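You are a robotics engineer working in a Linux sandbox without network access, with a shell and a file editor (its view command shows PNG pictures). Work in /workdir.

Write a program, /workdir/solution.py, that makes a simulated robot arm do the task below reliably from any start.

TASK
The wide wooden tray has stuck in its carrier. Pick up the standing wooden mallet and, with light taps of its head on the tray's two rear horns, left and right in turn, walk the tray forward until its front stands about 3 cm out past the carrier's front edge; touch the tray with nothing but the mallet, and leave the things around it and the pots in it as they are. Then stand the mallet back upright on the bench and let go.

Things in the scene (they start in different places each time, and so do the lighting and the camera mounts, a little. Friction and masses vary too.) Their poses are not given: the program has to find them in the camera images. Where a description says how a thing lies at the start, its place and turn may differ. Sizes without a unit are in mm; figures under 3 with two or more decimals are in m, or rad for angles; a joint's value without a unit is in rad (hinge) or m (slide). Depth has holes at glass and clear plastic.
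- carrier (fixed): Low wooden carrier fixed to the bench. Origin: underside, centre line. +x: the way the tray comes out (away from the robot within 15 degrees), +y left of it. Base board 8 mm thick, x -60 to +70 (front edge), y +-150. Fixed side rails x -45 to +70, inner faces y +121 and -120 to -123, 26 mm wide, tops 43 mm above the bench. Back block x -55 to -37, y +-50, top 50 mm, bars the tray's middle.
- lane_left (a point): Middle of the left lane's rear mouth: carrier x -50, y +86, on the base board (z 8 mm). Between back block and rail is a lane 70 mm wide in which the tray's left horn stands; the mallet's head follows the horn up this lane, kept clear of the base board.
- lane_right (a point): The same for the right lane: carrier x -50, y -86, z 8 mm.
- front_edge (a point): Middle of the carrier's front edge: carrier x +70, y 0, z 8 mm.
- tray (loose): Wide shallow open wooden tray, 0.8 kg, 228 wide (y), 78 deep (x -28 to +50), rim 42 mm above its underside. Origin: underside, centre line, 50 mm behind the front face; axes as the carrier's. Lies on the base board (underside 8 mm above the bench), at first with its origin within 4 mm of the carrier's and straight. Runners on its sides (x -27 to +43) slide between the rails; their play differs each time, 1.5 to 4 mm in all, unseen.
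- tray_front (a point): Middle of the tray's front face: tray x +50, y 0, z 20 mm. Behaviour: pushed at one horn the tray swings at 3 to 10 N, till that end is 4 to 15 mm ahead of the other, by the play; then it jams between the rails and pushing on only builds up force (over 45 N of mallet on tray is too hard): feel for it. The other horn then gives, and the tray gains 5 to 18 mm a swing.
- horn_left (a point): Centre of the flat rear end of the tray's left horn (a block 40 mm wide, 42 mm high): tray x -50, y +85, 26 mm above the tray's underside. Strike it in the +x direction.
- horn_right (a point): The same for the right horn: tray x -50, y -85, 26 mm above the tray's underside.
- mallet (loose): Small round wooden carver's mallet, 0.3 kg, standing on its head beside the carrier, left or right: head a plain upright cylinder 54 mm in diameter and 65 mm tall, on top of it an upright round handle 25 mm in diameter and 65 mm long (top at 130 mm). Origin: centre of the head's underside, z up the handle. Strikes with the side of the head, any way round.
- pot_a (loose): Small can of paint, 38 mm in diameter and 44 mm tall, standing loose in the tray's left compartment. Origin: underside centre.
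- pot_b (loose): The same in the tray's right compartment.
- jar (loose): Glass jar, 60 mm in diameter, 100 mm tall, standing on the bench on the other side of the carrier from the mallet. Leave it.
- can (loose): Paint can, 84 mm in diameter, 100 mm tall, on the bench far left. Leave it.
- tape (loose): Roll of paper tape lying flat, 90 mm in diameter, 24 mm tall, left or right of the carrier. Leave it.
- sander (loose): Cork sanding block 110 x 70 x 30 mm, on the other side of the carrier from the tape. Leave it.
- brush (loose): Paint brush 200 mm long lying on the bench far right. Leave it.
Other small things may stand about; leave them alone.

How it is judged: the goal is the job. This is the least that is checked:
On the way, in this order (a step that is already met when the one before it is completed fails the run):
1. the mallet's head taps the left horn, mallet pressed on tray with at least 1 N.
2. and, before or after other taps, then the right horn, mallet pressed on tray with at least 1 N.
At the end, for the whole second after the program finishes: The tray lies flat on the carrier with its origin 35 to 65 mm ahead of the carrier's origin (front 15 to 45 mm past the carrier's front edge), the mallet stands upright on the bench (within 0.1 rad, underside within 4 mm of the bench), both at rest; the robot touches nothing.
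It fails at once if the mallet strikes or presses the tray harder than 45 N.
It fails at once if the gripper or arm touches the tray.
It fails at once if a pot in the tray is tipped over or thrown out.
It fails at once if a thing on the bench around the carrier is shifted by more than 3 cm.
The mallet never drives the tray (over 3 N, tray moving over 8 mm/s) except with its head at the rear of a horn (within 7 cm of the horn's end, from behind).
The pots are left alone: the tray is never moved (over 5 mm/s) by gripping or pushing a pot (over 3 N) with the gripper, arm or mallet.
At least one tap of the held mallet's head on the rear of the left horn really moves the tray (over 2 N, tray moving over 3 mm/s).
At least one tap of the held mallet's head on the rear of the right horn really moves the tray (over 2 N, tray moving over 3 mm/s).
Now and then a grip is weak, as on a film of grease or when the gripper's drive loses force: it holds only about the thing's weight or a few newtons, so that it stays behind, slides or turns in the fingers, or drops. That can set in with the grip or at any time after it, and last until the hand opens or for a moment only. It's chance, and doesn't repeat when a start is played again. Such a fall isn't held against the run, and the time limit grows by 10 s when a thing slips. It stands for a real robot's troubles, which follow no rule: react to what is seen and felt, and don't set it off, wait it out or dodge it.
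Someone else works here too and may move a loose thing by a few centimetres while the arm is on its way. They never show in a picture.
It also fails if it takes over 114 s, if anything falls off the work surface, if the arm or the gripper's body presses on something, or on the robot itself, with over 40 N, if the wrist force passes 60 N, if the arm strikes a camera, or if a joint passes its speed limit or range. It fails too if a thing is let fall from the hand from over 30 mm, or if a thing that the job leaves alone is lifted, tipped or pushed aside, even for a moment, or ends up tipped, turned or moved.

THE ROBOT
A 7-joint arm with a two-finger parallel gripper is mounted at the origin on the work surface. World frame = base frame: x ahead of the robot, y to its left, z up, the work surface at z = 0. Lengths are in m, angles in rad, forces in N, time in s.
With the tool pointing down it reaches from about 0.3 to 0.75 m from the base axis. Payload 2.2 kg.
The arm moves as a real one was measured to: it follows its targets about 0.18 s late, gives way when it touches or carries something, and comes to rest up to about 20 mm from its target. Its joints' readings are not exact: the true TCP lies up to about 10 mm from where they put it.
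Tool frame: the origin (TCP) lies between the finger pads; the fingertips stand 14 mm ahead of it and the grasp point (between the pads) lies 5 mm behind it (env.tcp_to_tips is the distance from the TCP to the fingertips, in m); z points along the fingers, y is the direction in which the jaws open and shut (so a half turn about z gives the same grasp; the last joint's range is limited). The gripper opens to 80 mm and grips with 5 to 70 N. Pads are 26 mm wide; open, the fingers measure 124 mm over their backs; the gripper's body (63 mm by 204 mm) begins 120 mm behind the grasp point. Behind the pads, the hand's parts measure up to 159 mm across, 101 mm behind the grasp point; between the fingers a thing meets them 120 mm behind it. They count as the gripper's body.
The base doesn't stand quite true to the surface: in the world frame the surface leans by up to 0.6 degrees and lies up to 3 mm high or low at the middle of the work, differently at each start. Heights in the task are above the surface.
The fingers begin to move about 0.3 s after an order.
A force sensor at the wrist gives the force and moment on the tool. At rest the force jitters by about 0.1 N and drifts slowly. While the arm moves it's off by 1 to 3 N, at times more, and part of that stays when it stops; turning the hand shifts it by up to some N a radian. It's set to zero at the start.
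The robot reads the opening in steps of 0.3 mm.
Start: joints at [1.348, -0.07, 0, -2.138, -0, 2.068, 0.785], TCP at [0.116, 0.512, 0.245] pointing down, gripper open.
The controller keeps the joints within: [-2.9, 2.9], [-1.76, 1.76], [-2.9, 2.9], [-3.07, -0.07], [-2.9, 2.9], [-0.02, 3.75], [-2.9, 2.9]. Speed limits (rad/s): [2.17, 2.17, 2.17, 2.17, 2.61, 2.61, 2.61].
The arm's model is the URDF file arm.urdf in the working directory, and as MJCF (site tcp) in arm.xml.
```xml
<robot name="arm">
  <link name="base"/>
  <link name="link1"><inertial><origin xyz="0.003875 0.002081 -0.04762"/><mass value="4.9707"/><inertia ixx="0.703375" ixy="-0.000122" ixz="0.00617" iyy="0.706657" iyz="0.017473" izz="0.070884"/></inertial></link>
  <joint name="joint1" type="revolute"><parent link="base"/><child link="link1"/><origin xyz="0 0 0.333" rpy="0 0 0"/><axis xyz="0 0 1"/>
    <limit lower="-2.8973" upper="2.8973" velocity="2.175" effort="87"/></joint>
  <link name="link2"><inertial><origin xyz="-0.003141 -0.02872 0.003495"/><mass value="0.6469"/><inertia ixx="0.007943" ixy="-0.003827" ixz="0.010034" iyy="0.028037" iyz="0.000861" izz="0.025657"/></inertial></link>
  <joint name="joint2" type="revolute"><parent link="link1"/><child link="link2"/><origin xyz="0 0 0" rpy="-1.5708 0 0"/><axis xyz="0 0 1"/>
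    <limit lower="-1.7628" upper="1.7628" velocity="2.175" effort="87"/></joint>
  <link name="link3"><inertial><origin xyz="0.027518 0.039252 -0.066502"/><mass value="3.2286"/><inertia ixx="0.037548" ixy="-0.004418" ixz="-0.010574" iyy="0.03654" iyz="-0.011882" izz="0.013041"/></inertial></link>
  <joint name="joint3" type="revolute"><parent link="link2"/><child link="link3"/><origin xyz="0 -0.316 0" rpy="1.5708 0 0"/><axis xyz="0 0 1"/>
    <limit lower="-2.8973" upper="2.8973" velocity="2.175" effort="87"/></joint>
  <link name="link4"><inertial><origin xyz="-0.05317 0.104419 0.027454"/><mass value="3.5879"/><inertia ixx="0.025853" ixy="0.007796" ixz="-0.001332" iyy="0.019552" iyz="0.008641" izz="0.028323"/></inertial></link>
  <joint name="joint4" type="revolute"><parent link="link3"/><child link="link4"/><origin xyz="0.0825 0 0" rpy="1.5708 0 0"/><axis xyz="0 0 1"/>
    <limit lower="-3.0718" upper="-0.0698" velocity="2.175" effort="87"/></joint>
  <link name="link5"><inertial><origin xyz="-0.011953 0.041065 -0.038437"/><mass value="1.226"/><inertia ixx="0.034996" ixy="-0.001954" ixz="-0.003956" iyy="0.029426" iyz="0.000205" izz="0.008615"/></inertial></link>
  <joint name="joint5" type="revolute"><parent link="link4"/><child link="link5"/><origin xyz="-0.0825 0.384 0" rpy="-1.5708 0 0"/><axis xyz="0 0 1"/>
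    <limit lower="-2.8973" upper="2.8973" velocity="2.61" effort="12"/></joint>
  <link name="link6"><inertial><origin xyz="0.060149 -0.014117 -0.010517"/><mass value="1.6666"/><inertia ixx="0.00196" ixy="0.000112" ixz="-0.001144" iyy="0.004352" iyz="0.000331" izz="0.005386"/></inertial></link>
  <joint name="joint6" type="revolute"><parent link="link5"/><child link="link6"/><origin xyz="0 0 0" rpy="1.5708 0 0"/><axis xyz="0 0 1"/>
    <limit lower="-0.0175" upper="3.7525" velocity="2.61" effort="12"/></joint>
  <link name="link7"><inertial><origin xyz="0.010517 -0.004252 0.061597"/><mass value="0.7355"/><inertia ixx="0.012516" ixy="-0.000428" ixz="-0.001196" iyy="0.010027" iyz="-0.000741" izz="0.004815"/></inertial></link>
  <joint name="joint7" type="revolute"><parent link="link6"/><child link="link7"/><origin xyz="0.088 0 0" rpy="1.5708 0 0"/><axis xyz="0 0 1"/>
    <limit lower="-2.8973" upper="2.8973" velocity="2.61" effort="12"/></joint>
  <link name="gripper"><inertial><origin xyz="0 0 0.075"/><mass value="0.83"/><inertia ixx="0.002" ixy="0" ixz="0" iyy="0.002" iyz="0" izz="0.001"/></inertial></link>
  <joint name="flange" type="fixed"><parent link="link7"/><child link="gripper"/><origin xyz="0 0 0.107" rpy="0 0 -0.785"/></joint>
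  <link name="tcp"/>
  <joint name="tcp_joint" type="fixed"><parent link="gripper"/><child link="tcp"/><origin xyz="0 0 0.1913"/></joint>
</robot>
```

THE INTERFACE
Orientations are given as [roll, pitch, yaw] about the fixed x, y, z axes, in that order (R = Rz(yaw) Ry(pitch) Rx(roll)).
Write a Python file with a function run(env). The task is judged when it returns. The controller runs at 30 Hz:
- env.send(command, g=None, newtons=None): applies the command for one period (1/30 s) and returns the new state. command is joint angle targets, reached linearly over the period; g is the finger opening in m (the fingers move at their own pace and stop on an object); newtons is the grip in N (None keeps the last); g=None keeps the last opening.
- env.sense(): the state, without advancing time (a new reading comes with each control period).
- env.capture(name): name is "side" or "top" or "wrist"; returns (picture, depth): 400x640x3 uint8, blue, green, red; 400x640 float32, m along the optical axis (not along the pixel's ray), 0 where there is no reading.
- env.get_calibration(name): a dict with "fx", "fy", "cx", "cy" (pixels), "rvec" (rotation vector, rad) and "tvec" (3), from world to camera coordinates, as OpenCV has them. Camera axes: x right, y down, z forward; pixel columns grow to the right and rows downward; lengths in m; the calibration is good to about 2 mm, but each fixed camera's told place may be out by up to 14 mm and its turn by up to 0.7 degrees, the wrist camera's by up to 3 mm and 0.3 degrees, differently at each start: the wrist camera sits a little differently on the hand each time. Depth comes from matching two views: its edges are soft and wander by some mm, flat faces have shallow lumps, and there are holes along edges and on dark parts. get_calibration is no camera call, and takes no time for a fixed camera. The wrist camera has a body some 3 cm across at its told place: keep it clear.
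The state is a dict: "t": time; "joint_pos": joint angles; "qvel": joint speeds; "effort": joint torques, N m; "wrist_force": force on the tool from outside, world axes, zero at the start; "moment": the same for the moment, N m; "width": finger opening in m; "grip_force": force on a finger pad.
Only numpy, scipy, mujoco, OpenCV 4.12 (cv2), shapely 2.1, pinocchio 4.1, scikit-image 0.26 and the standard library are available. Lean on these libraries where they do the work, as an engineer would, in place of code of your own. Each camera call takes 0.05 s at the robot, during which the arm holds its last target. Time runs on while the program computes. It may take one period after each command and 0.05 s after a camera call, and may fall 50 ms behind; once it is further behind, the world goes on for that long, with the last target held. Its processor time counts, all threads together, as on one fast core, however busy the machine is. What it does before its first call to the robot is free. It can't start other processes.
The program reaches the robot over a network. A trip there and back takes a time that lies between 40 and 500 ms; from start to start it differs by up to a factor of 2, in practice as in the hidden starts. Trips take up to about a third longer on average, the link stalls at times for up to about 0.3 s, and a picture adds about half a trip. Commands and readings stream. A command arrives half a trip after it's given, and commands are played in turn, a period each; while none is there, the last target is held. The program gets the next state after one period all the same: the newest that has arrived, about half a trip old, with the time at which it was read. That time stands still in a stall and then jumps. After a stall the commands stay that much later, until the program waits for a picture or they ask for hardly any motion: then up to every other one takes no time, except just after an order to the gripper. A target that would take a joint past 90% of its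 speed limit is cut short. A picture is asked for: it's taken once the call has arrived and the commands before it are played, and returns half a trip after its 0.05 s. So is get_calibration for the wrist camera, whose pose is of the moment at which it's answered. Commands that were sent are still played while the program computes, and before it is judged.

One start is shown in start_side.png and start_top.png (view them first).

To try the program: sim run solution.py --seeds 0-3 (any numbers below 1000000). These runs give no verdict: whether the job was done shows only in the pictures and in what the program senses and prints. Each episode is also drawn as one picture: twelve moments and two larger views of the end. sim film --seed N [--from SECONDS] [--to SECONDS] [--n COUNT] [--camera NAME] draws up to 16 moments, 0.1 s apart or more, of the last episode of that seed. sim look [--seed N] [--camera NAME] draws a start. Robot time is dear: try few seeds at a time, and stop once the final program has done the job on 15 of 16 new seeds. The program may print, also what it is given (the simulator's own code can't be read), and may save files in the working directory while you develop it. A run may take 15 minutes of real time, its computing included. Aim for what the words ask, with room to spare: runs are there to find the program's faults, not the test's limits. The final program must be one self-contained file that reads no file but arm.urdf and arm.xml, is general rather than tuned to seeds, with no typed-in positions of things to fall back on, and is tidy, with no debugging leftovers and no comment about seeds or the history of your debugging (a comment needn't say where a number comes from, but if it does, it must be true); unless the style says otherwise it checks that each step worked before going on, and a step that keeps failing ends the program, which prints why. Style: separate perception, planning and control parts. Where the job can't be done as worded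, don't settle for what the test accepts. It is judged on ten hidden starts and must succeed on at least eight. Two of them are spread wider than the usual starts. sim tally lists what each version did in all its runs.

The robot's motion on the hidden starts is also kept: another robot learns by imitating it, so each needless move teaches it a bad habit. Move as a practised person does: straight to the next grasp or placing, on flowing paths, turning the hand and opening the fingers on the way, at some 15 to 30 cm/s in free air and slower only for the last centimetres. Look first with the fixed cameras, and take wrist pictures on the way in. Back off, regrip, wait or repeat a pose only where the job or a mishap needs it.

View /workdir/start_side.png

View /workdir/start_top.png

```bash
cd /workdir; ls -la; cat arm.xml; sim --help; nproc; python -V
```

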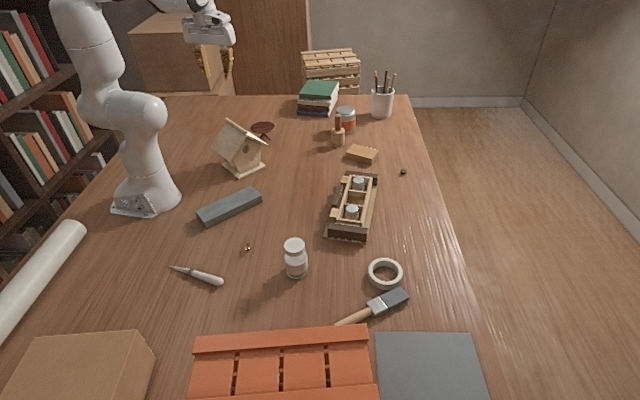

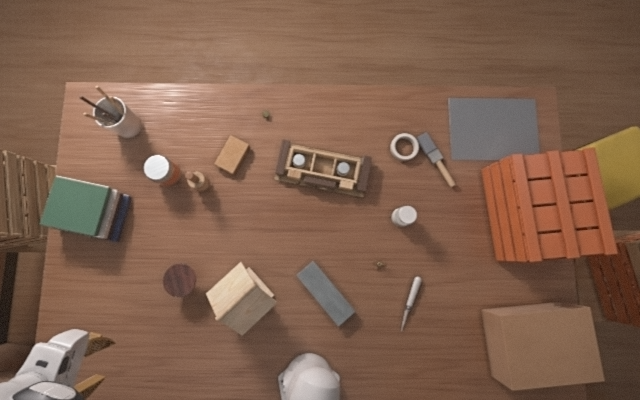

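```text
total 708
drwxr-xr-x  3 agent agent   4096 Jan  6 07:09 .
drwxr-xr-x 23 root  root    4096 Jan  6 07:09 ..
-rw-r--r--  1 agent agent   3568 Jan  1  1970 arm.urdf
-rw-r--r--  1 agent agent   2537 Jan  1  1970 arm.xml
drwxr-xr-x  2 agent agent   4096 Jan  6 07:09 pics
-rw-r--r--  1 agent agent 366915 Jan  1  1970 start_side.png
-rw-r--r--  1 agent agent 335774 Jan  1  1970 start_top.png
<mujoco model="arm">
  <compiler angle="radian" eulerseq="XYZ"/>
  <worldbody>
    <body name="link1" pos="0 0 0.333" euler="0 0 0">
      <joint name="joint1" axis="0 0 1" range="-2.8973 2.8973" armature="0.14"/>
      <inertial pos="0.003875 0.002081 -0.04762" mass="4.9707" fullinertia="0.703375 0.706657 0.070884 -0.000122 0.00617 0.017473"/>
      <body name="link2" pos="0 0 0" euler="-1.5708 0 0">
        <joint name="joint2" axis="0 0 1" range="-1.7628 1.7628" armature="0.252"/>
        <inertial pos="-0.003141 -0.02872 0.003495" mass="0.6469" fullinertia="0.007943 0.028037 0.025657 -0.003827 0.010034 0.000861"/>
        <body name="link3" pos="0 -0.316 0" euler="1.5708 0 0">
          <joint name="joint3" axis="0 0 1" range="-2.8973 2.8973" armature="0.127"/>
          <inertial pos="0.027518 0.039252 -0.066502" mass="3.2286" fullinertia="0.037548 0.03654 0.013041 -0.004418 -0.010574 -0.011882"/>
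          <body name="link4" pos="0.0825 0 0" euler="1.5708 0 0">
            <joint name="joint4" axis="0 0 1" range="-3.0718 -0.0698" armature="0.0602"/>
            <inertial pos="-0.05317 0.104419 0.027454" mass="3.5879" fullinertia="0.025853 0.019552 0.028323 0.007796 -0.001332 0.008641"/>
            <body name="link5" pos="-0.0825 0.384 0" euler="-1.5708 0 0">
              <joint name="joint5" axis="0 0 1" range="-2.8973 2.8973" armature="0.0346"/>
              <inertial pos="-0.011953 0.041065 -0.038437" mass="1.226" fullinertia="0.034996 0.029426 0.008615 -0.001954 -0.003956 0.000205"/>
              <body name="link6" pos="0 0 0" euler="1.5708 0 0">
                <joint name="joint6" axis="0 0 1" range="-0.0175 3.7525" armature="0.0386"/>
                <inertial pos="0.060149 -0.014117 -0.010517" mass="1.6666" fullinertia="0.00196 0.004352 0.005386 0.000112 -0.001144 0.000331"/>
                <body name="link7" pos="0.088 0 0" euler="1.5708 0 0">
                  <joint name="joint7" axis="0 0 1" range="-2.8973 2.8973" armature="0.025"/>
                  <inertial pos="0.010517 -0.004252 0.061597" mass="0.7355" fullinertia="0.012516 0.010027 0.004815 -0.000428 -0.001196 -0.000741"/>
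                  <body name="gripper" pos="0 0 0.107" euler="0 0 -0.785">
                    <inertial pos="0 0 0.075" mass="0.83" diaginertia="0.002 0.002 0.001"/>
                    <site name="tcp" pos="0 0 0.1913"/>
                  </body>
                </body>
              </body>
            </body>
          </body>
        </body>
      </body>
    </body>
  </worldbody>
</mujoco>usage: sim [-h] {run,look,film,tally} ...

positional arguments:
  {run,look,film,tally}

options:
  -h, --help            show this help message and exit
4
Python 3.13.15
```

```bash
cd /workdir; sim run --help; sim look --help; sim film --help; sim tally --help
mkdir -p dev data
cat > dev/grab.py <<'E'
import numpy as np, pickle, time
def run(env):
    out={}
    s=env.sense(); print(s, env.tcp_to_tips)
    print([a for a in dir(env) if not a.startswith('_')])
    for n in ('top','side','wrist'):
        im,d=env.capture(n); out[n]=(im,d,env.get_calibration(n)); print(n,env.sense()['t'],out[n][2])
    out['s']=s
    pickle.dump(out,open('data/start_%d.pkl'%(time.time()*1000),'wb'))
E
sim run dev/grab.py --seeds 0-5; ls data pics
```

```text
usage: sim run [-h] [--seeds SEEDS] [--film] program

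positional arguments:
  program

options:
  -h, --help     show this help message and exit
  --seeds SEEDS
  --film
usage: sim look [-h] [--seed SEED] [--camera CAMERA]

options:
  -h, --help       show this help message and exit
  --seed SEED
  --camera CAMERA
usage: sim film [-h] [--seed SEED] [--from START] [--to STOP] [--n N]
                [--camera CAMERA]

options:
  -h, --help       show this help message and exit
  --seed SEED
  --from START
  --to STOP
  --n N
  --camera CAMERA
usage: sim tally [-h] [program]

positional arguments:
  program

options:
  -h, --help  show this help message and exit
seed 0: ran (4.1 s)
  peaks (forces smoothed over 0.04 s; joint_speed as a share of its limit): {'wrist_N': 0.07, 'joint_speed': 0.0}
  printed:
    {'t': 0.0, 'joint_pos': array([ 1.34799822e+00, -6.59819405e-02,  9.38553800e-08, -2.13799524e+00,
           -2.21818986e-07,  2.06793250e+00,  7.85003441e-01]), 'qvel': array([-5.21453821e-04, -5.57359867e-04,  4.38605071e-05,  1.25823999e-05,
            7.20017093e-04, -1.18069426e-05,  2.55441794e-05]), 'effort': array([ -0.04834639, -28.66982928,  -0.09776554,  22.95574027,
             0.55532996,   2.4841007 ,  -0.07767204]), 'wrist_force': array([0., 0., 0.]), 'moment': array([-0.00189183, -0.0012237 , -0.00284561]), 'grip_force': 0.0, 'width': 0.08058} 0.014
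    ['PlanningError', 'capture', 'get_calibration', 'send', 'sense', 'tcp_to_tips']
    top 0.5167 {'fx': 365.63493344229977, 'fy': 365.63493344229977, 'cx': 312.9406914532519, 'cy': 196.70349050106898, 'rvec': array([ 2.12509474, -2.15363108,  0.16220268]), 'tvec': array([-0.01605637,  0.57201543,  1.11116405])}
    side 1.2833 {'fx': 363.1243268926274, 'fy': 363.1243268926274, 'cx': 328.1006034518289, 'cy': 191.23782873242772, 'rvec': array([ 2.20993769,  0.0605424 , -0.02762689]), 'tvec': array([-0.56207494,  0.01193433,  1.20968727])}
    wrist 2.5667 {'fx': 300.1098745924713, 'fy': 300.1098745924713, 'cx': 318.9056212268696, 'cy': 201.78554331995875, 'rvec': array([-2.84994539,  0.31775067,  0.04515662]), 'tvec': array([0.01335145, 0.46896056, 0.56176157])}
seed 1: ran (2.96 s)
  peaks (forces smoothed over 0.04 s; joint_speed as a share of its limit): {'wrist_N': 0.05, 'joint_speed': 0.0}
  printed:
    {'t': 0.0, 'joint_pos': array([ 1.34800043e+00, -6.59593746e-02,  7.71972514e-07, -2.13799275e+00,
            3.81313567e-07,  2.06793927e+00,  7.84999068e-01]), 'qvel': array([-0.00044287, -0.00014165,  0.0004602 , -0.00043791, -0.00015046,
            0.00046118,  0.00035748]), 'effort': array([ -0.23969562, -28.45839469,  -0.29400727,  23.0244418 ,
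             0.56265663,   2.50597325,  -0.07752355]), 'wrist_force': array([0., 0., 0.]), 'moment': array([ 0.00280807, -0.00642474,  0.00190083]), 'grip_force': 0.0, 'width': 0.08058} 0.014
    ['PlanningError', 'capture', 'get_calibration', 'send', 'sense', 'tcp_to_tips']
    top 0.325 {'fx': 365.63493344229977, 'fy': 365.63493344229977, 'cx': 312.9406914532519, 'cy': 196.70349050106898, 'rvec': array([ 2.11511494, -2.15869934,  0.15945961]), 'tvec': array([0.01222535, 0.55773371, 1.12642492])}
    side 0.7667 {'fx': 363.1243268926274, 'fy': 363.1243268926274, 'cx': 328.1006034518289, 'cy': 191.23782873242772, 'rvec': array([ 2.23412297,  0.01400494, -0.05357706]), 'tvec': array([-0.56495063,  0.0335146 ,  1.20806484])}
    wrist 1.5083 {'fx': 300.1098745924713, 'fy': 300.1098745924713, 'cx': 318.9056212268696, 'cy': 201.78554331995875, 'rvec': array([-2.84993112,  0.31774417,  0.04515813]), 'tvec': array([0.0133541 , 0.46895654, 0.56176503])}
seed 2: ran (3.62 s)
  peaks (forces smoothed over 0.04 s; joint_speed as a share of its limit): {'wrist_N': 0.07, 'joint_speed': 0.0}
  printed:
    {'t': 0.0, 'joint_pos': array([ 1.34800322e+00, -6.59846633e-02, -8.49702314e-06, -2.13799640e+00,
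           -1.98246349e-06,  2.06793978e+00,  7.85000581e-01]), 'qvel': array([ 0.00048249,  0.00033124,  0.00045187, -0.00095843,  0.00018202,
           -0.00027206,  0.000116  ]), 'effort': array([-1.26737120e-03, -2.87143799e+01, -5.85017646e-02,  2.29423391e+01,
            5.58619727e-01,  2.48062455e+00, -8.89250381e-02]), 'wrist_force': array([0., 0., 0.]), 'moment': array([ 0.0007072 ,  0.00368953, -0.00200945]), 'grip_force': 0.0, 'width': 0.08058} 0.014
    ['PlanningError', 'capture', 'get_calibration', 'send', 'sense', 'tcp_to_tips']
    top 0.4417 {'fx': 365.63493344229977, 'fy': 365.63493344229977, 'cx': 312.9406914532519, 'cy': 196.70349050106898, 'rvec': array([ 2.1589352 , -2.12760703,  0.19531068]), 'tvec': array([-0.0286162 ,  0.57558905,  1.13213154])}
    side 1.0917 {'fx': 363.1243268926274, 'fy': 363.1243268926274, 'cx': 328.1006034518289, 'cy': 191.23782873242772, 'rvec': array([ 2.24826651e+00,  5.70839490e-02, -2.14608553e-03]), 'tvec': array([-0.583412  ,  0.00223282,  1.20318444])}
    wrist 2.125 {'fx': 300.1098745924713, 'fy': 300.1098745924713, 'cx': 318.9056212268696, 'cy': 201.78554331995875, 'rvec': array([-2.84994759,  0.31776084,  0.04515813]), 'tvec': array([0.01335389, 0.46895069, 0.5617723 ])}
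seed 3: ran (4.07 s)
  peaks (forces smoothed over 0.04 s; joint_speed as a share of its limit): {'wrist_N': 0.04, 'joint_speed': 0.0}
  printed:
    {'t': 0.0, 'joint_pos': array([ 1.34799580e+00, -6.59784330e-02, -4.74106267e-05, -2.13799502e+00,
            3.24635626e-06,  2.06793733e+00,  7.85001388e-01]), 'qvel': array([ 2.05415717e-04,  6.48031377e-04,  1.89902158e-05, -2.24049265e-04,
           -8.63781491e-05, -1.58528156e-04, -1.05678166e-04]), 'effort': array([  0.261317  , -28.65381057,   0.21354519,  22.94827792,
             0.56484972,   2.49113965,  -0.0772266 ]), 'wrist_force': array([0., 0., 0.]), 'moment': array([-0.0018689 , -0.0025981 , -0.00397295]), 'grip_force': 0.0, 'width': 0.08058} 0.014
    ['PlanningError', 'capture', 'get_calibration', 'send', 'sense', 'tcp_to_tips']
    top 0.5167 {'fx': 365.63493344229977, 'fy': 365.63493344229977, 'cx': 312.9406914532519, 'cy': 196.70349050106898, 'rvec': array([ 2.17084368, -2.12103405,  0.14199689]), 'tvec': array([-0.01540101,  0.54805737,  1.14256382])}
    side 1.2917 {'fx': 363.1243268926274, 'fy': 363.1243268926274, 'cx': 328.1006034518289, 'cy': 191.23782873242772, 'rvec': array([ 2.23196636e+00,  5.94646204e-02, -1.87359623e-03]), 'tvec': array([-0.55805448,  0.00398115,  1.17324082])}
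    wrist 2.525 {'fx': 300.1098745924713, 'fy': 300.1098745924713, 'cx': 318.9056212268696, 'cy': 201.78554331995875, 'rvec': array([-2.84993765,  0.31781976,  0.04517044]), 'tvec': array([0.0133528 , 0.4689579 , 0.56176378])}
seed 4: ran (2.95 s)
  peaks (forces smoothed over 0.04 s; joint_speed as a share of its limit): {'wrist_N': 0.04, 'joint_speed': 0.0}
  printed:
    {'t': 0.0, 'joint_pos': array([ 1.34800097e+00, -6.59575793e-02,  1.10771883e-06, -2.13798877e+00,
            8.28687265e-07,  2.06793809e+00,  7.84996478e-01]), 'qvel': array([-8.55675274e-05, -4.94547551e-04, -8.38992073e-05, -7.54213865e-04,
           -1.47680775e-04,  3.80197398e-05,  6.40299485e-06]), 'effort': array([ -0.16460034, -28.45970441,  -0.23095464,  23.01913567,
             0.55331121,   2.51765117,  -0.09114934]), 'wrist_force': array([0., 0., 0.]), 'moment': array([ 0.00737942, -0.00530021,  0.00792466]), 'grip_force': 0.0, 'width': 0.08058} 0.014
    ['PlanningError', 'capture', 'get_calibration', 'send', 'sense', 'tcp_to_tips']
    top 0.325 {'fx': 365.63493344229977, 'fy': 365.63493344229977, 'cx': 312.9406914532519, 'cy': 196.70349050106898, 'rvec': array([ 2.13762561, -2.1260552 ,  0.15604573]), 'tvec': array([-0.00479864,  0.56232737,  1.1270095 ])}
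    side 0.7917 {'fx': 363.1243268926274, 'fy': 363.1243268926274, 'cx': 328.1006034518289, 'cy': 191.23782873242772, 'rvec': array([ 2.2242352 ,  0.10353882, -0.06280635]), 'tvec': array([-0.52991784,  0.00501806,  1.26434549])}
    wrist 1.5167 {'fx': 300.1098745924713, 'fy': 300.1098745924713, 'cx': 318.9056212268696, 'cy': 201.78554331995875, 'rvec': array([-2.84992976,  0.31774401,  0.04515774]), 'tvec': array([0.01335519, 0.46895876, 0.56176565])}
seed 5: ran (3.83 s)
  peaks (forces smoothed over 0.04 s; joint_speed as a share of its limit): {'wrist_N': 0.04, 'joint_speed': 0.0}
  printed:
    {'t': 0.0, 'joint_pos': array([ 1.34800148e+00, -6.59899664e-02, -7.98511131e-07, -2.13800052e+00,
            1.12950453e-06,  2.06793315e+00,  7.84995939e-01]), 'qvel': array([-1.81522864e-04, -1.47398939e-03,  4.69114096e-04, -6.70144713e-04,
            9.59186690e-05, -1.15370101e-03, -2.93200901e-04]), 'effort': array([ -0.05682745, -28.75544061,  -0.11483823,  22.91928254,
             0.54997921,   2.47543652,  -0.07331361]), 'wrist_force': array([0., 0., 0.]), 'moment': array([-0.00062365,  0.0016693 ,  0.00267591]), 'grip_force': 0.0, 'width': 0.08058} 0.014
    ['PlanningError', 'capture', 'get_calibration', 'send', 'sense', 'tcp_to_tips']
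    top 0.4667 {'fx': 365.63493344229977, 'fy': 365.63493344229977, 'cx': 312.9406914532519, 'cy': 196.70349050106898, 'rvec': array([ 2.12426632, -2.16900124,  0.1742297 ]), 'tvec': array([-0.00866127,  0.55621626,  1.11565423])}
    side 1.175 {'fx': 363.1243268926274, 'fy': 363.1243268926274, 'cx': 328.1006034518289, 'cy': 191.23782873242772, 'rvec': array([ 2.20779883,  0.02124396, -0.03621459]), 'tvec': array([-0.549418  ,  0.05292621,  1.20998913])}
    wrist 2.3167 {'fx': 300.1098745924713, 'fy': 300.1098745924713, 'cx': 318.9056212268696, 'cy': 201.78554331995875, 'rvec': array([-2.84995058,  0.31774809,  0.04515539]), 'tvec': array([0.01335213, 0.46895129, 0.5617693 ])}
6 run
data:
start_1799219487127.pkl
start_1799219487354.pkl
start_1799219487774.pkl
start_1799219487821.pkl
start_1799219491405.pkl
start_1799219492104.pkl

pics:
```

```bash
cd /workdir; cat > dev/v1.py <<'E'
import numpy as np,pickle,glob,cv2
fs=sorted(glob.glob('data/start_*.pkl'))
def cloud(d,c):
    v,u=np.mgrid[:400,:640]
    P=np.stack([(u-c['cx'])/c['fx']*d,(v-c['cy'])/c['fy']*d,d],-1)
    R=cv2.Rodrigues(c['rvec'])[0]
    return (P-c['tvec'])@R
rows=[]
for f in fs:
    o=pickle.load(open(f,'rb'))
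    im,d,c=o['top']; P=cloud(d,c)
    h=cv2.applyColorMap(np.clip((P[...,2]+.02)/.17*255,0,255).astype('uint8'),cv2.COLORMAP_TURBO); h[d==0]=0
    rows.append(cv2.resize(np.hstack([im[80:340,100:520],h[80:340,100:520]]),None,fx=2,fy=2,interpolation=cv2.INTER_CUBIC))
cv2.imwrite('pics/a.png',np.vstack(rows[:3]));cv2.imwrite('pics/b.png',np.vstack(rows[3:]))
im,d,c=o['wrist'];P=cloud(d,c)
h=cv2.applyColorMap(np.clip((P[...,2]+.02)/.3*255,0,255).astype('uint8'),cv2.COLORMAP_TURBO); h[d==0]=0
cv2.imwrite('pics/c.png',np.hstack([im,h]))
import mujoco
m=mujoco.MjModel.from_xml_path('arm.xml');D=mujoco.MjData(m);D.qpos[:]=o['s']['joint_pos'];mujoco.mj_forward(m,D)
Rt=D.site_xmat[0].reshape(3,3);pt=D.site_xpos[0]
R=cv2.Rodrigues(c['rvec'])[0];pc=-R.T@c['tvec']
print(Rt,pt,Rt.T@(pc-pt),Rt.T@R.T)
for n in('top','side'):
    c=o[n][2];R=cv2.Rodrigues(c['rvec'])[0];print(n,-R.T@c['tvec'])
E
python dev/v1.py
```

View /workdir/pics/a.png

View /workdir/pics/b.png

View /workdir/pics/c.png

```text
[[ 2.20951269e-01  9.75284425e-01 -9.09094985e-04]
 [ 9.75276326e-01 -2.20953140e-01 -3.97476168e-03]
 [-4.07739055e-03 -8.39017721e-06 -9.99991687e-01]] [0.11592629 0.51170698 0.24294013] [ 0.07867493 -0.01340574 -0.170456  ] [[ 6.20083363e-04 -9.63411109e-01 -2.68027332e-01]
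 [ 9.99999519e-01  8.01033041e-04 -5.65767173e-04]
 [ 7.59765129e-04 -2.68026852e-01  9.63411142e-01]]
top [ 0.38045779 -0.0071098   1.18715509]
side [ 0.58998914 -0.92476111  0.75197389]
```

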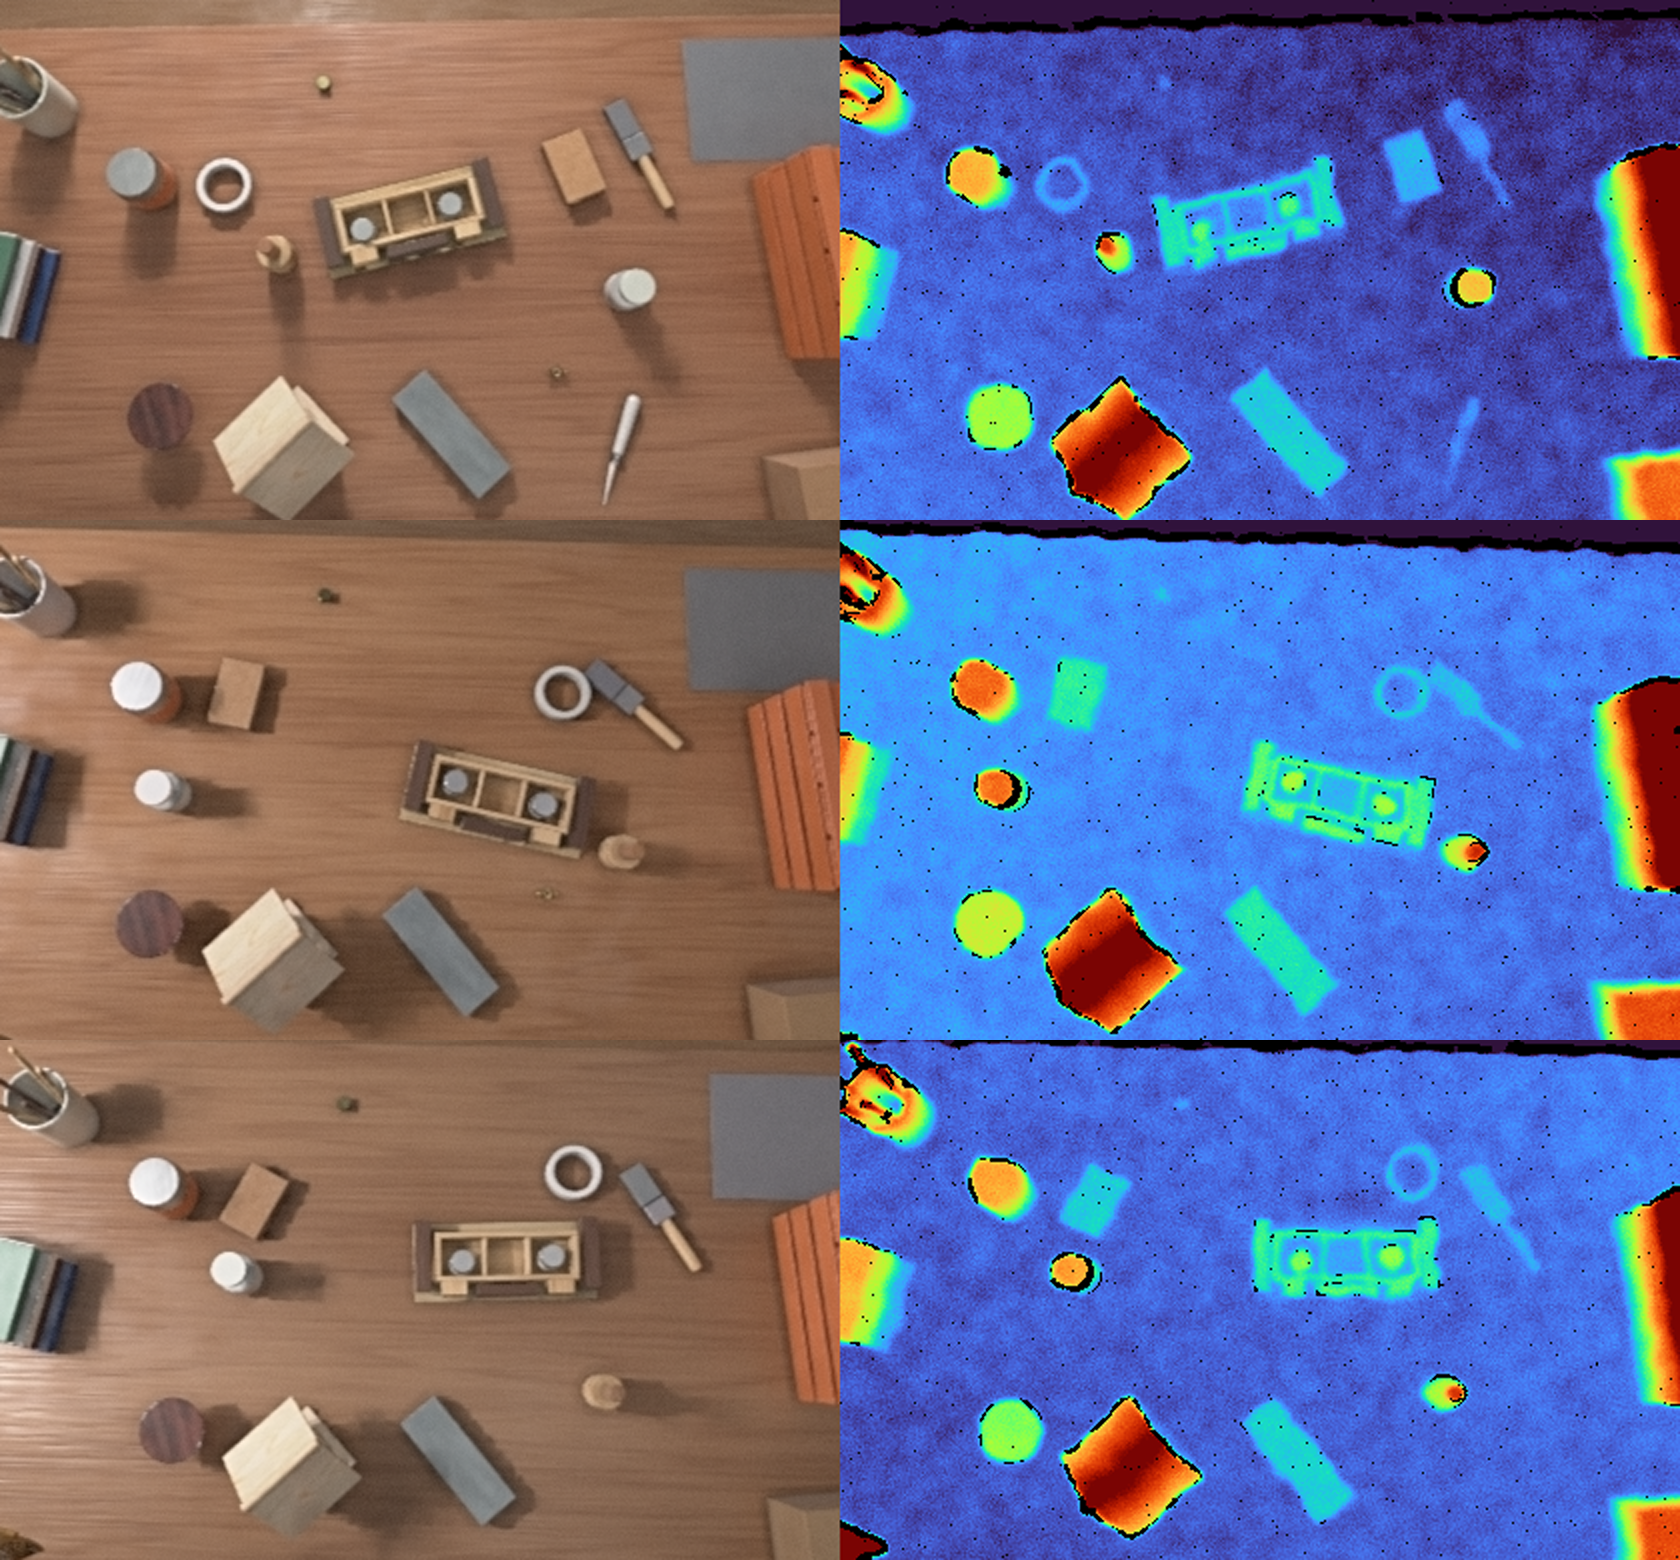

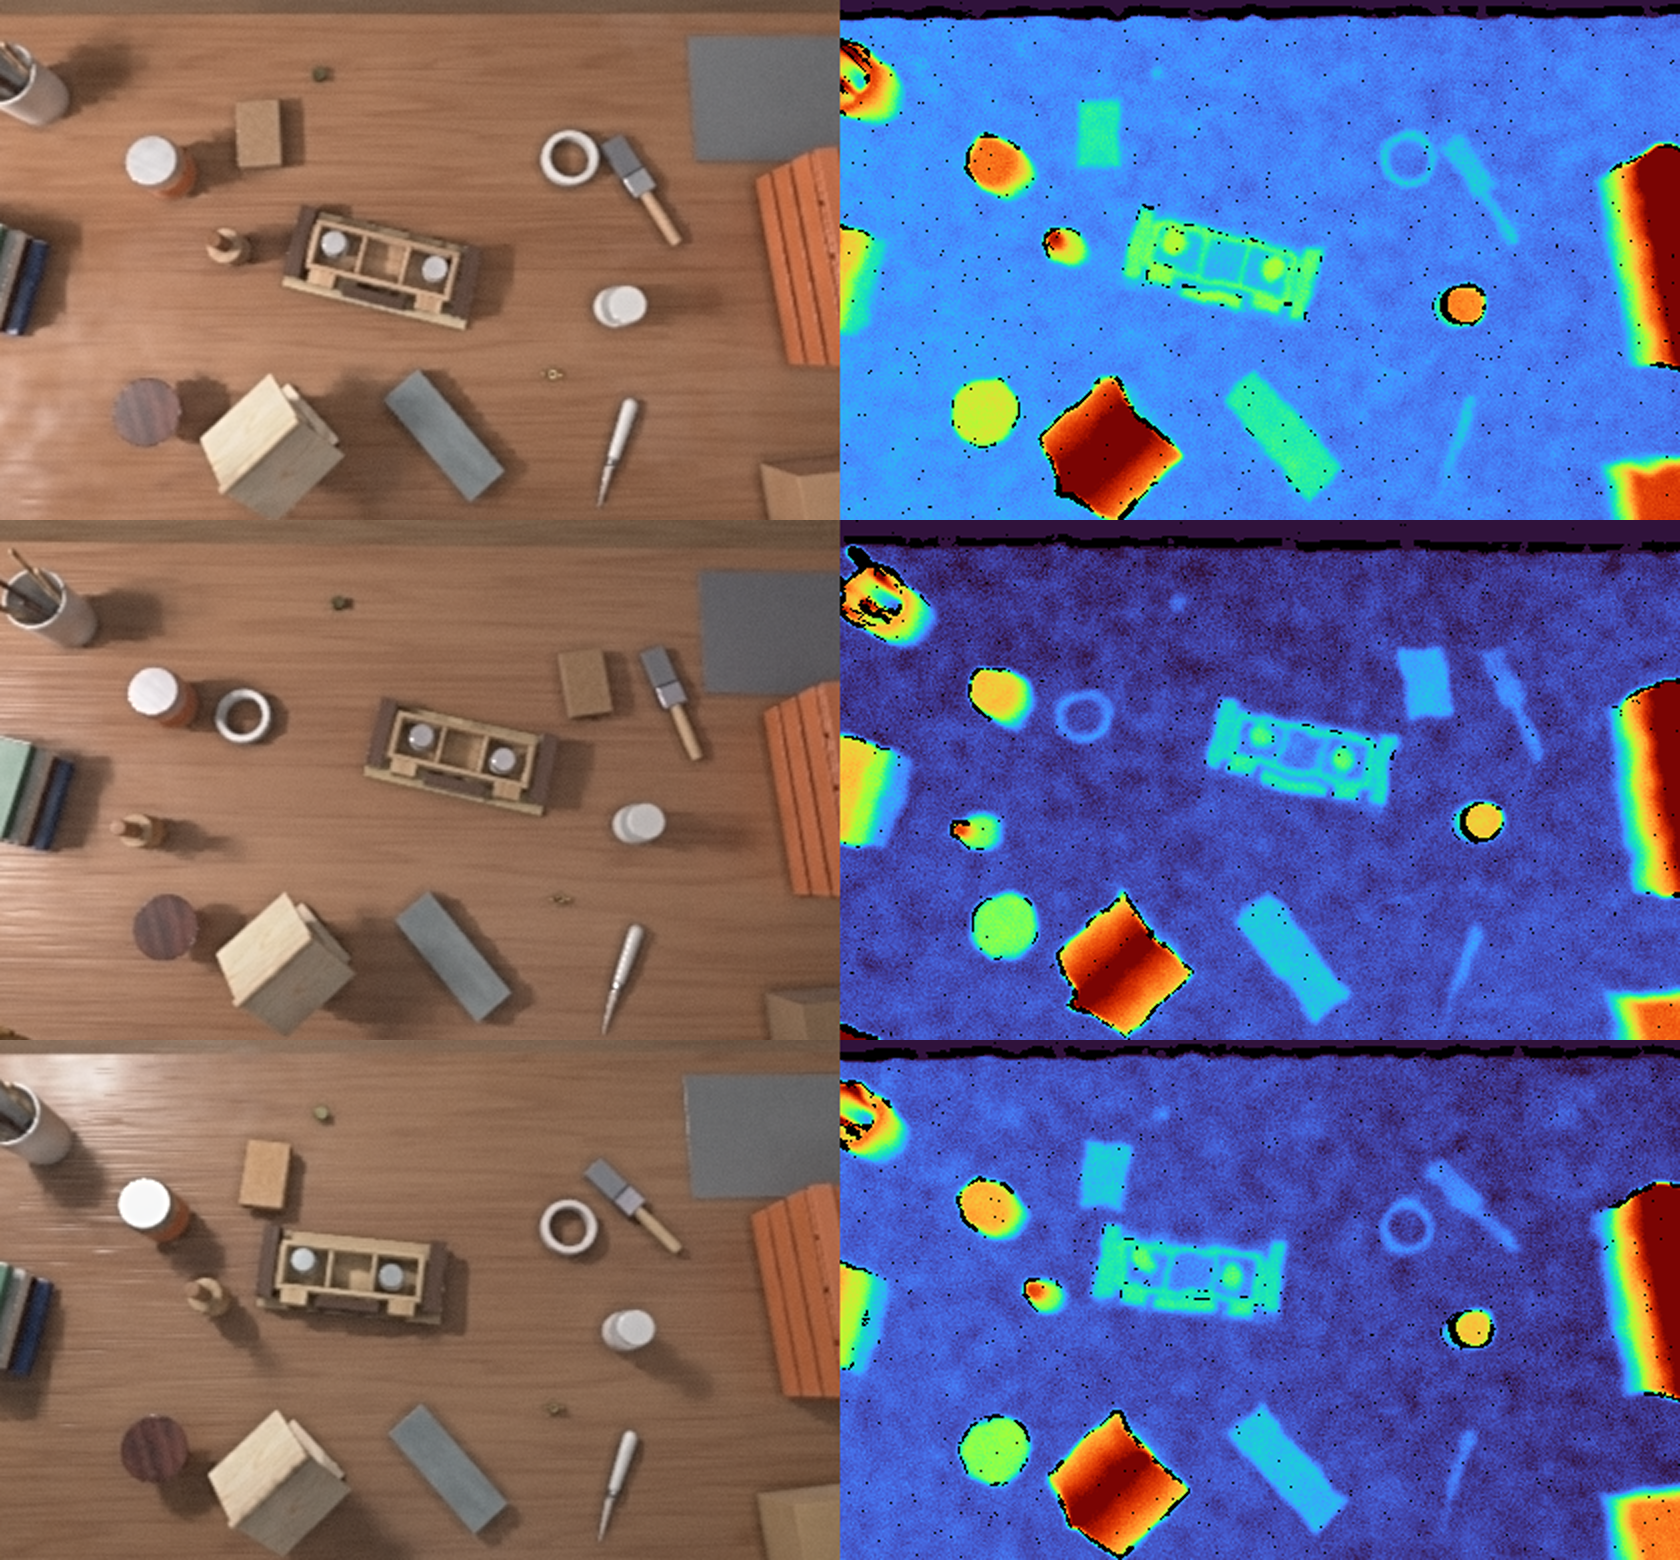

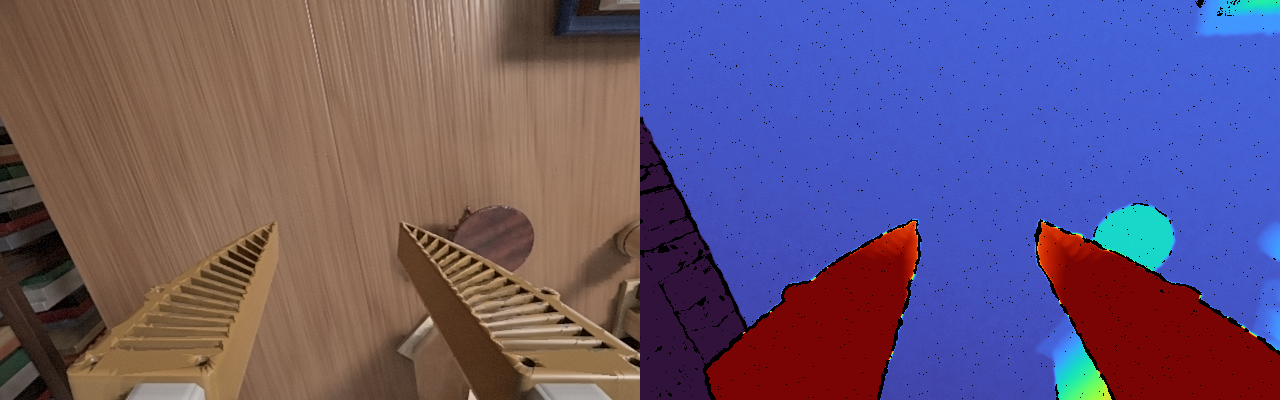

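```bash
cd /workdir; cat > dev/p0.py <<'E'
import numpy as np,cv2,mujoco
from scipy import ndimage as ndi
from scipy.spatial.transform import Rotation as Rot
def cloud(d,c):
    v,u=np.mgrid[:400,:640]
    P=np.stack([(u-c['cx'])/c['fx']*d,(v-c['cy'])/c['fy']*d,d],-1)
    R=cv2.Rodrigues(c['rvec'])[0]
    return ((P-c['tvec'])@R)[d>0]
def plane(P):
    Q=P[::7]; Q=Q[np.abs(Q[:,2])<.04]; A=np.c_[Q[:,:2],np.ones(len(Q))]
    w=np.array([0,0,np.median(Q[:,2])])
    for tol in(.015,.008,.005,.004):
        k=np.abs(A@w-Q[:,2])<tol; w=np.linalg.lstsq(A[k],Q[k,2],rcond=None)[0]
    return w
def model(x,y):
    h=np.zeros_like(x); ay=np.abs(y)
    def box(x0,x1,y0,y1,z): h[(x>x0)&(x<x1)&(ay>=y0)&(ay<y1)]=z
    box(-.06,.07,0,.15,.008);box(-.045,.07,.121,.147,.043);box(-.055,-.037,0,.05,.05)
    box(-.028,.05,0,.114,.05);box(-.02,.042,0,.106,.025);box(-.05,-.028,.065,.105,.055)
    return h
def coarse(d,c):
    P=cloud(d,c);P=P[(P[:,0]>.15)&(P[:,0]<.85)&(np.abs(P[:,1])<.6)]
    w=plane(P);P[:,2]-=P[:,:2]@w[:2]+w[2]
    r=.004;H=np.full((175,300),-1,np.float32)
    np.maximum.at(H,(((P[:,0]-.15)/r).astype(int),((P[:,1]+.6)/r).astype(int)),P[:,2])
    i=ndi.distance_transform_edt(H<-.5,return_distances=False,return_indices=True);H=H[tuple(i)]
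    X,Y=np.mgrid[-30:31,-46:47]*r;best=[]
    for a in np.radians(np.arange(-24,25,2)):
        T=ndi.gaussian_filter(model(X*np.cos(a)+Y*np.sin(a),-X*np.sin(a)+Y*np.cos(a)),1).astype('f4')
        s=cv2.matchTemplate(np.clip(H,0,.08),T,cv2.TM_CCOEFF_NORMED);k=np.unravel_index(s.argmax(),s.shape)
        best.append((s.max(),.15+(k[0]+30.5)*r,-.6+(k[1]+46.5)*r,a))
    X,Y=np.mgrid[-12:13,-12:13]*r;R=np.hypot(X,Y)
    T=ndi.gaussian_filter(np.where(R<.0135,.13,np.where(R<.028,.065,0)),.7).astype('f4')
    s=cv2.matchTemplate(np.clip(H,0,.2),T,cv2.TM_SQDIFF);k=np.unravel_index(s.argmin(),s.shape)
    s2=s.copy();s2[max(k[0]-10,0):k[0]+10,max(k[1]-10,0):k[1]+10]=9
    return max(best),(s.min(),.15+(k[0]+12.5)*r,-.6+(k[1]+12.5)*r,s2.min()),w,H
E
cat > dev/t0.py <<'E'
from p0 import *
import pickle,glob,time
for f in sorted(glob.glob('data/start_*.pkl')):
    o=pickle.load(open(f,'rb'));t=time.time();a,b,w,H=coarse(*o['top'][1:]);print(np.round(a,3),np.round(b,3),w.round(4),time.time()-t)
E
python dev/t0.py
cat dev/p0.py > dev/e1.py; cat >> dev/e1.py <<'E'
import pickle,time
m=mujoco.MjModel.from_xml_path('arm.xml');D=mujoco.MjData(m)
def fk(q):
    D.qpos[:]=q;mujoco.mj_kinematics(m,D);mujoco.mj_comPos(m,D);J=np.zeros((6,7));mujoco.mj_jacSite(m,D,J[:3],J[3:],0)
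    return D.site_xpos[0].copy(),D.site_xmat[0].reshape(3,3).copy(),J
def ik(p,yaw,q):
    R=Rot.from_euler('xyz',[np.pi,0,yaw]).as_matrix();q=q.copy()
    for _ in range(4):
        a,B,J=fk(q);e=np.r_[p-a,Rot.from_matrix(R@B.T).as_rotvec()];Ji=np.linalg.pinv(J)
        n=np.zeros(7);n[2]=-.2*q[2];q+=Ji@e+n-Ji@J@n
    return q
def run(env):
    log=[];pics=[]
    im,d=env.capture('top');c,ml,w,H=coarse(d,env.get_calibration('top'))
    q=env.sense()['joint_pos'].copy();p,R,_=fk(q);cur=np.r_[p,np.arctan2(R[1,0],R[0,0])]
    def go(t,T,hold=0):
        nonlocal q,cur
        t=np.array(t);n=int(T*30)
        for i in range(1,n+1+int(hold*30)):
            s=min(i/n,1);s=s**3*(10-15*s+6*s*s);x=cur+(t-cur)*s;q=ik(x[:3],x[3],q);log.append((q.copy(),env.send(q)))
        cur=t
    def pic():
        im,d=env.capture('wrist');pics.append((im,d,env.get_calibration('wrist'),env.sense(),len(log)))
    a=c[3];ex=np.array([np.cos(a),np.sin(a)]);ey=np.array([-ex[1],ex[0]]);o=np.array(c[1:3])
    go([*cur[:2],.26,cur[3]],.3)
    go([ml[1],ml[2],.22,a],3,1);pic()
    go([*(o-.09*ex),.22,a],1.5,1);pic()
    go([*(o-.09*ex+.086*ey),.12,a],1,1);pic()
    go([*(o-.03*ex+.086*ey),.12,a],2,.5)
    go([*(o-.09*ex+.086*ey),.12,a],.6,.5)
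    go([*(o-.09*ex-.086*ey),.12,a],1,1);pic()
    go([*(o-.03*ex-.086*ey),.12,a+np.pi/2],1.5,1);pic()
    pickle.dump((log,pics,c,ml),open('data/e1_%d.pkl'%(time.time()*1000),'wb'))
E
sim run dev/e1.py --seeds 0-1
```

```text
[0.905 0.584 0.03  0.209] [0.152 0.536 0.246 0.379] [-0.0118  0.0096  0.0008] 0.047083377838134766
[ 0.864  0.504 -0.134 -0.209] [ 0.171  0.424 -0.334  0.544] [0.006  0.009  0.0053] 0.03828072547912598
[ 0.889  0.572 -0.13   0.035] [ 0.101  0.368 -0.286  0.496] [ 0.0072 -0.0052 -0.0035] 0.03624773025512695
[ 0.899  0.52   0.05  -0.244] [0.141 0.556 0.29  0.523] [-0.003   0.0072  0.0109] 0.03313875198364258
[ 0.901  0.564 -0.054 -0.209] [0.188 0.436 0.458 0.455] [-0.0093 -0.0012 -0.0034] 0.032929420471191406
[ 0.901  0.556  0.106 -0.14 ] [0.123 0.528 0.33  0.442] [-0.001   0.0088 -0.0059] 0.03388833999633789
seed 0: ran (25.43 s, 0.06 s of it while the program computed)
  peaks (forces smoothed over 0.04 s; joint_speed as a share of its limit): {'wrist_N': 1.71, 'joint_speed': 0.74}
seed 1: ran (22.45 s, 0.06 s of it while the program computed)
  peaks (forces smoothed over 0.04 s; joint_speed as a share of its limit): {'wrist_N': 1.72, 'joint_speed': 0.71}
seed 0 drawn, picture: /workdir/pics/film_8_0.png
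seed 1 drawn, picture: /workdir/pics/film_8_1.png
2 run
```

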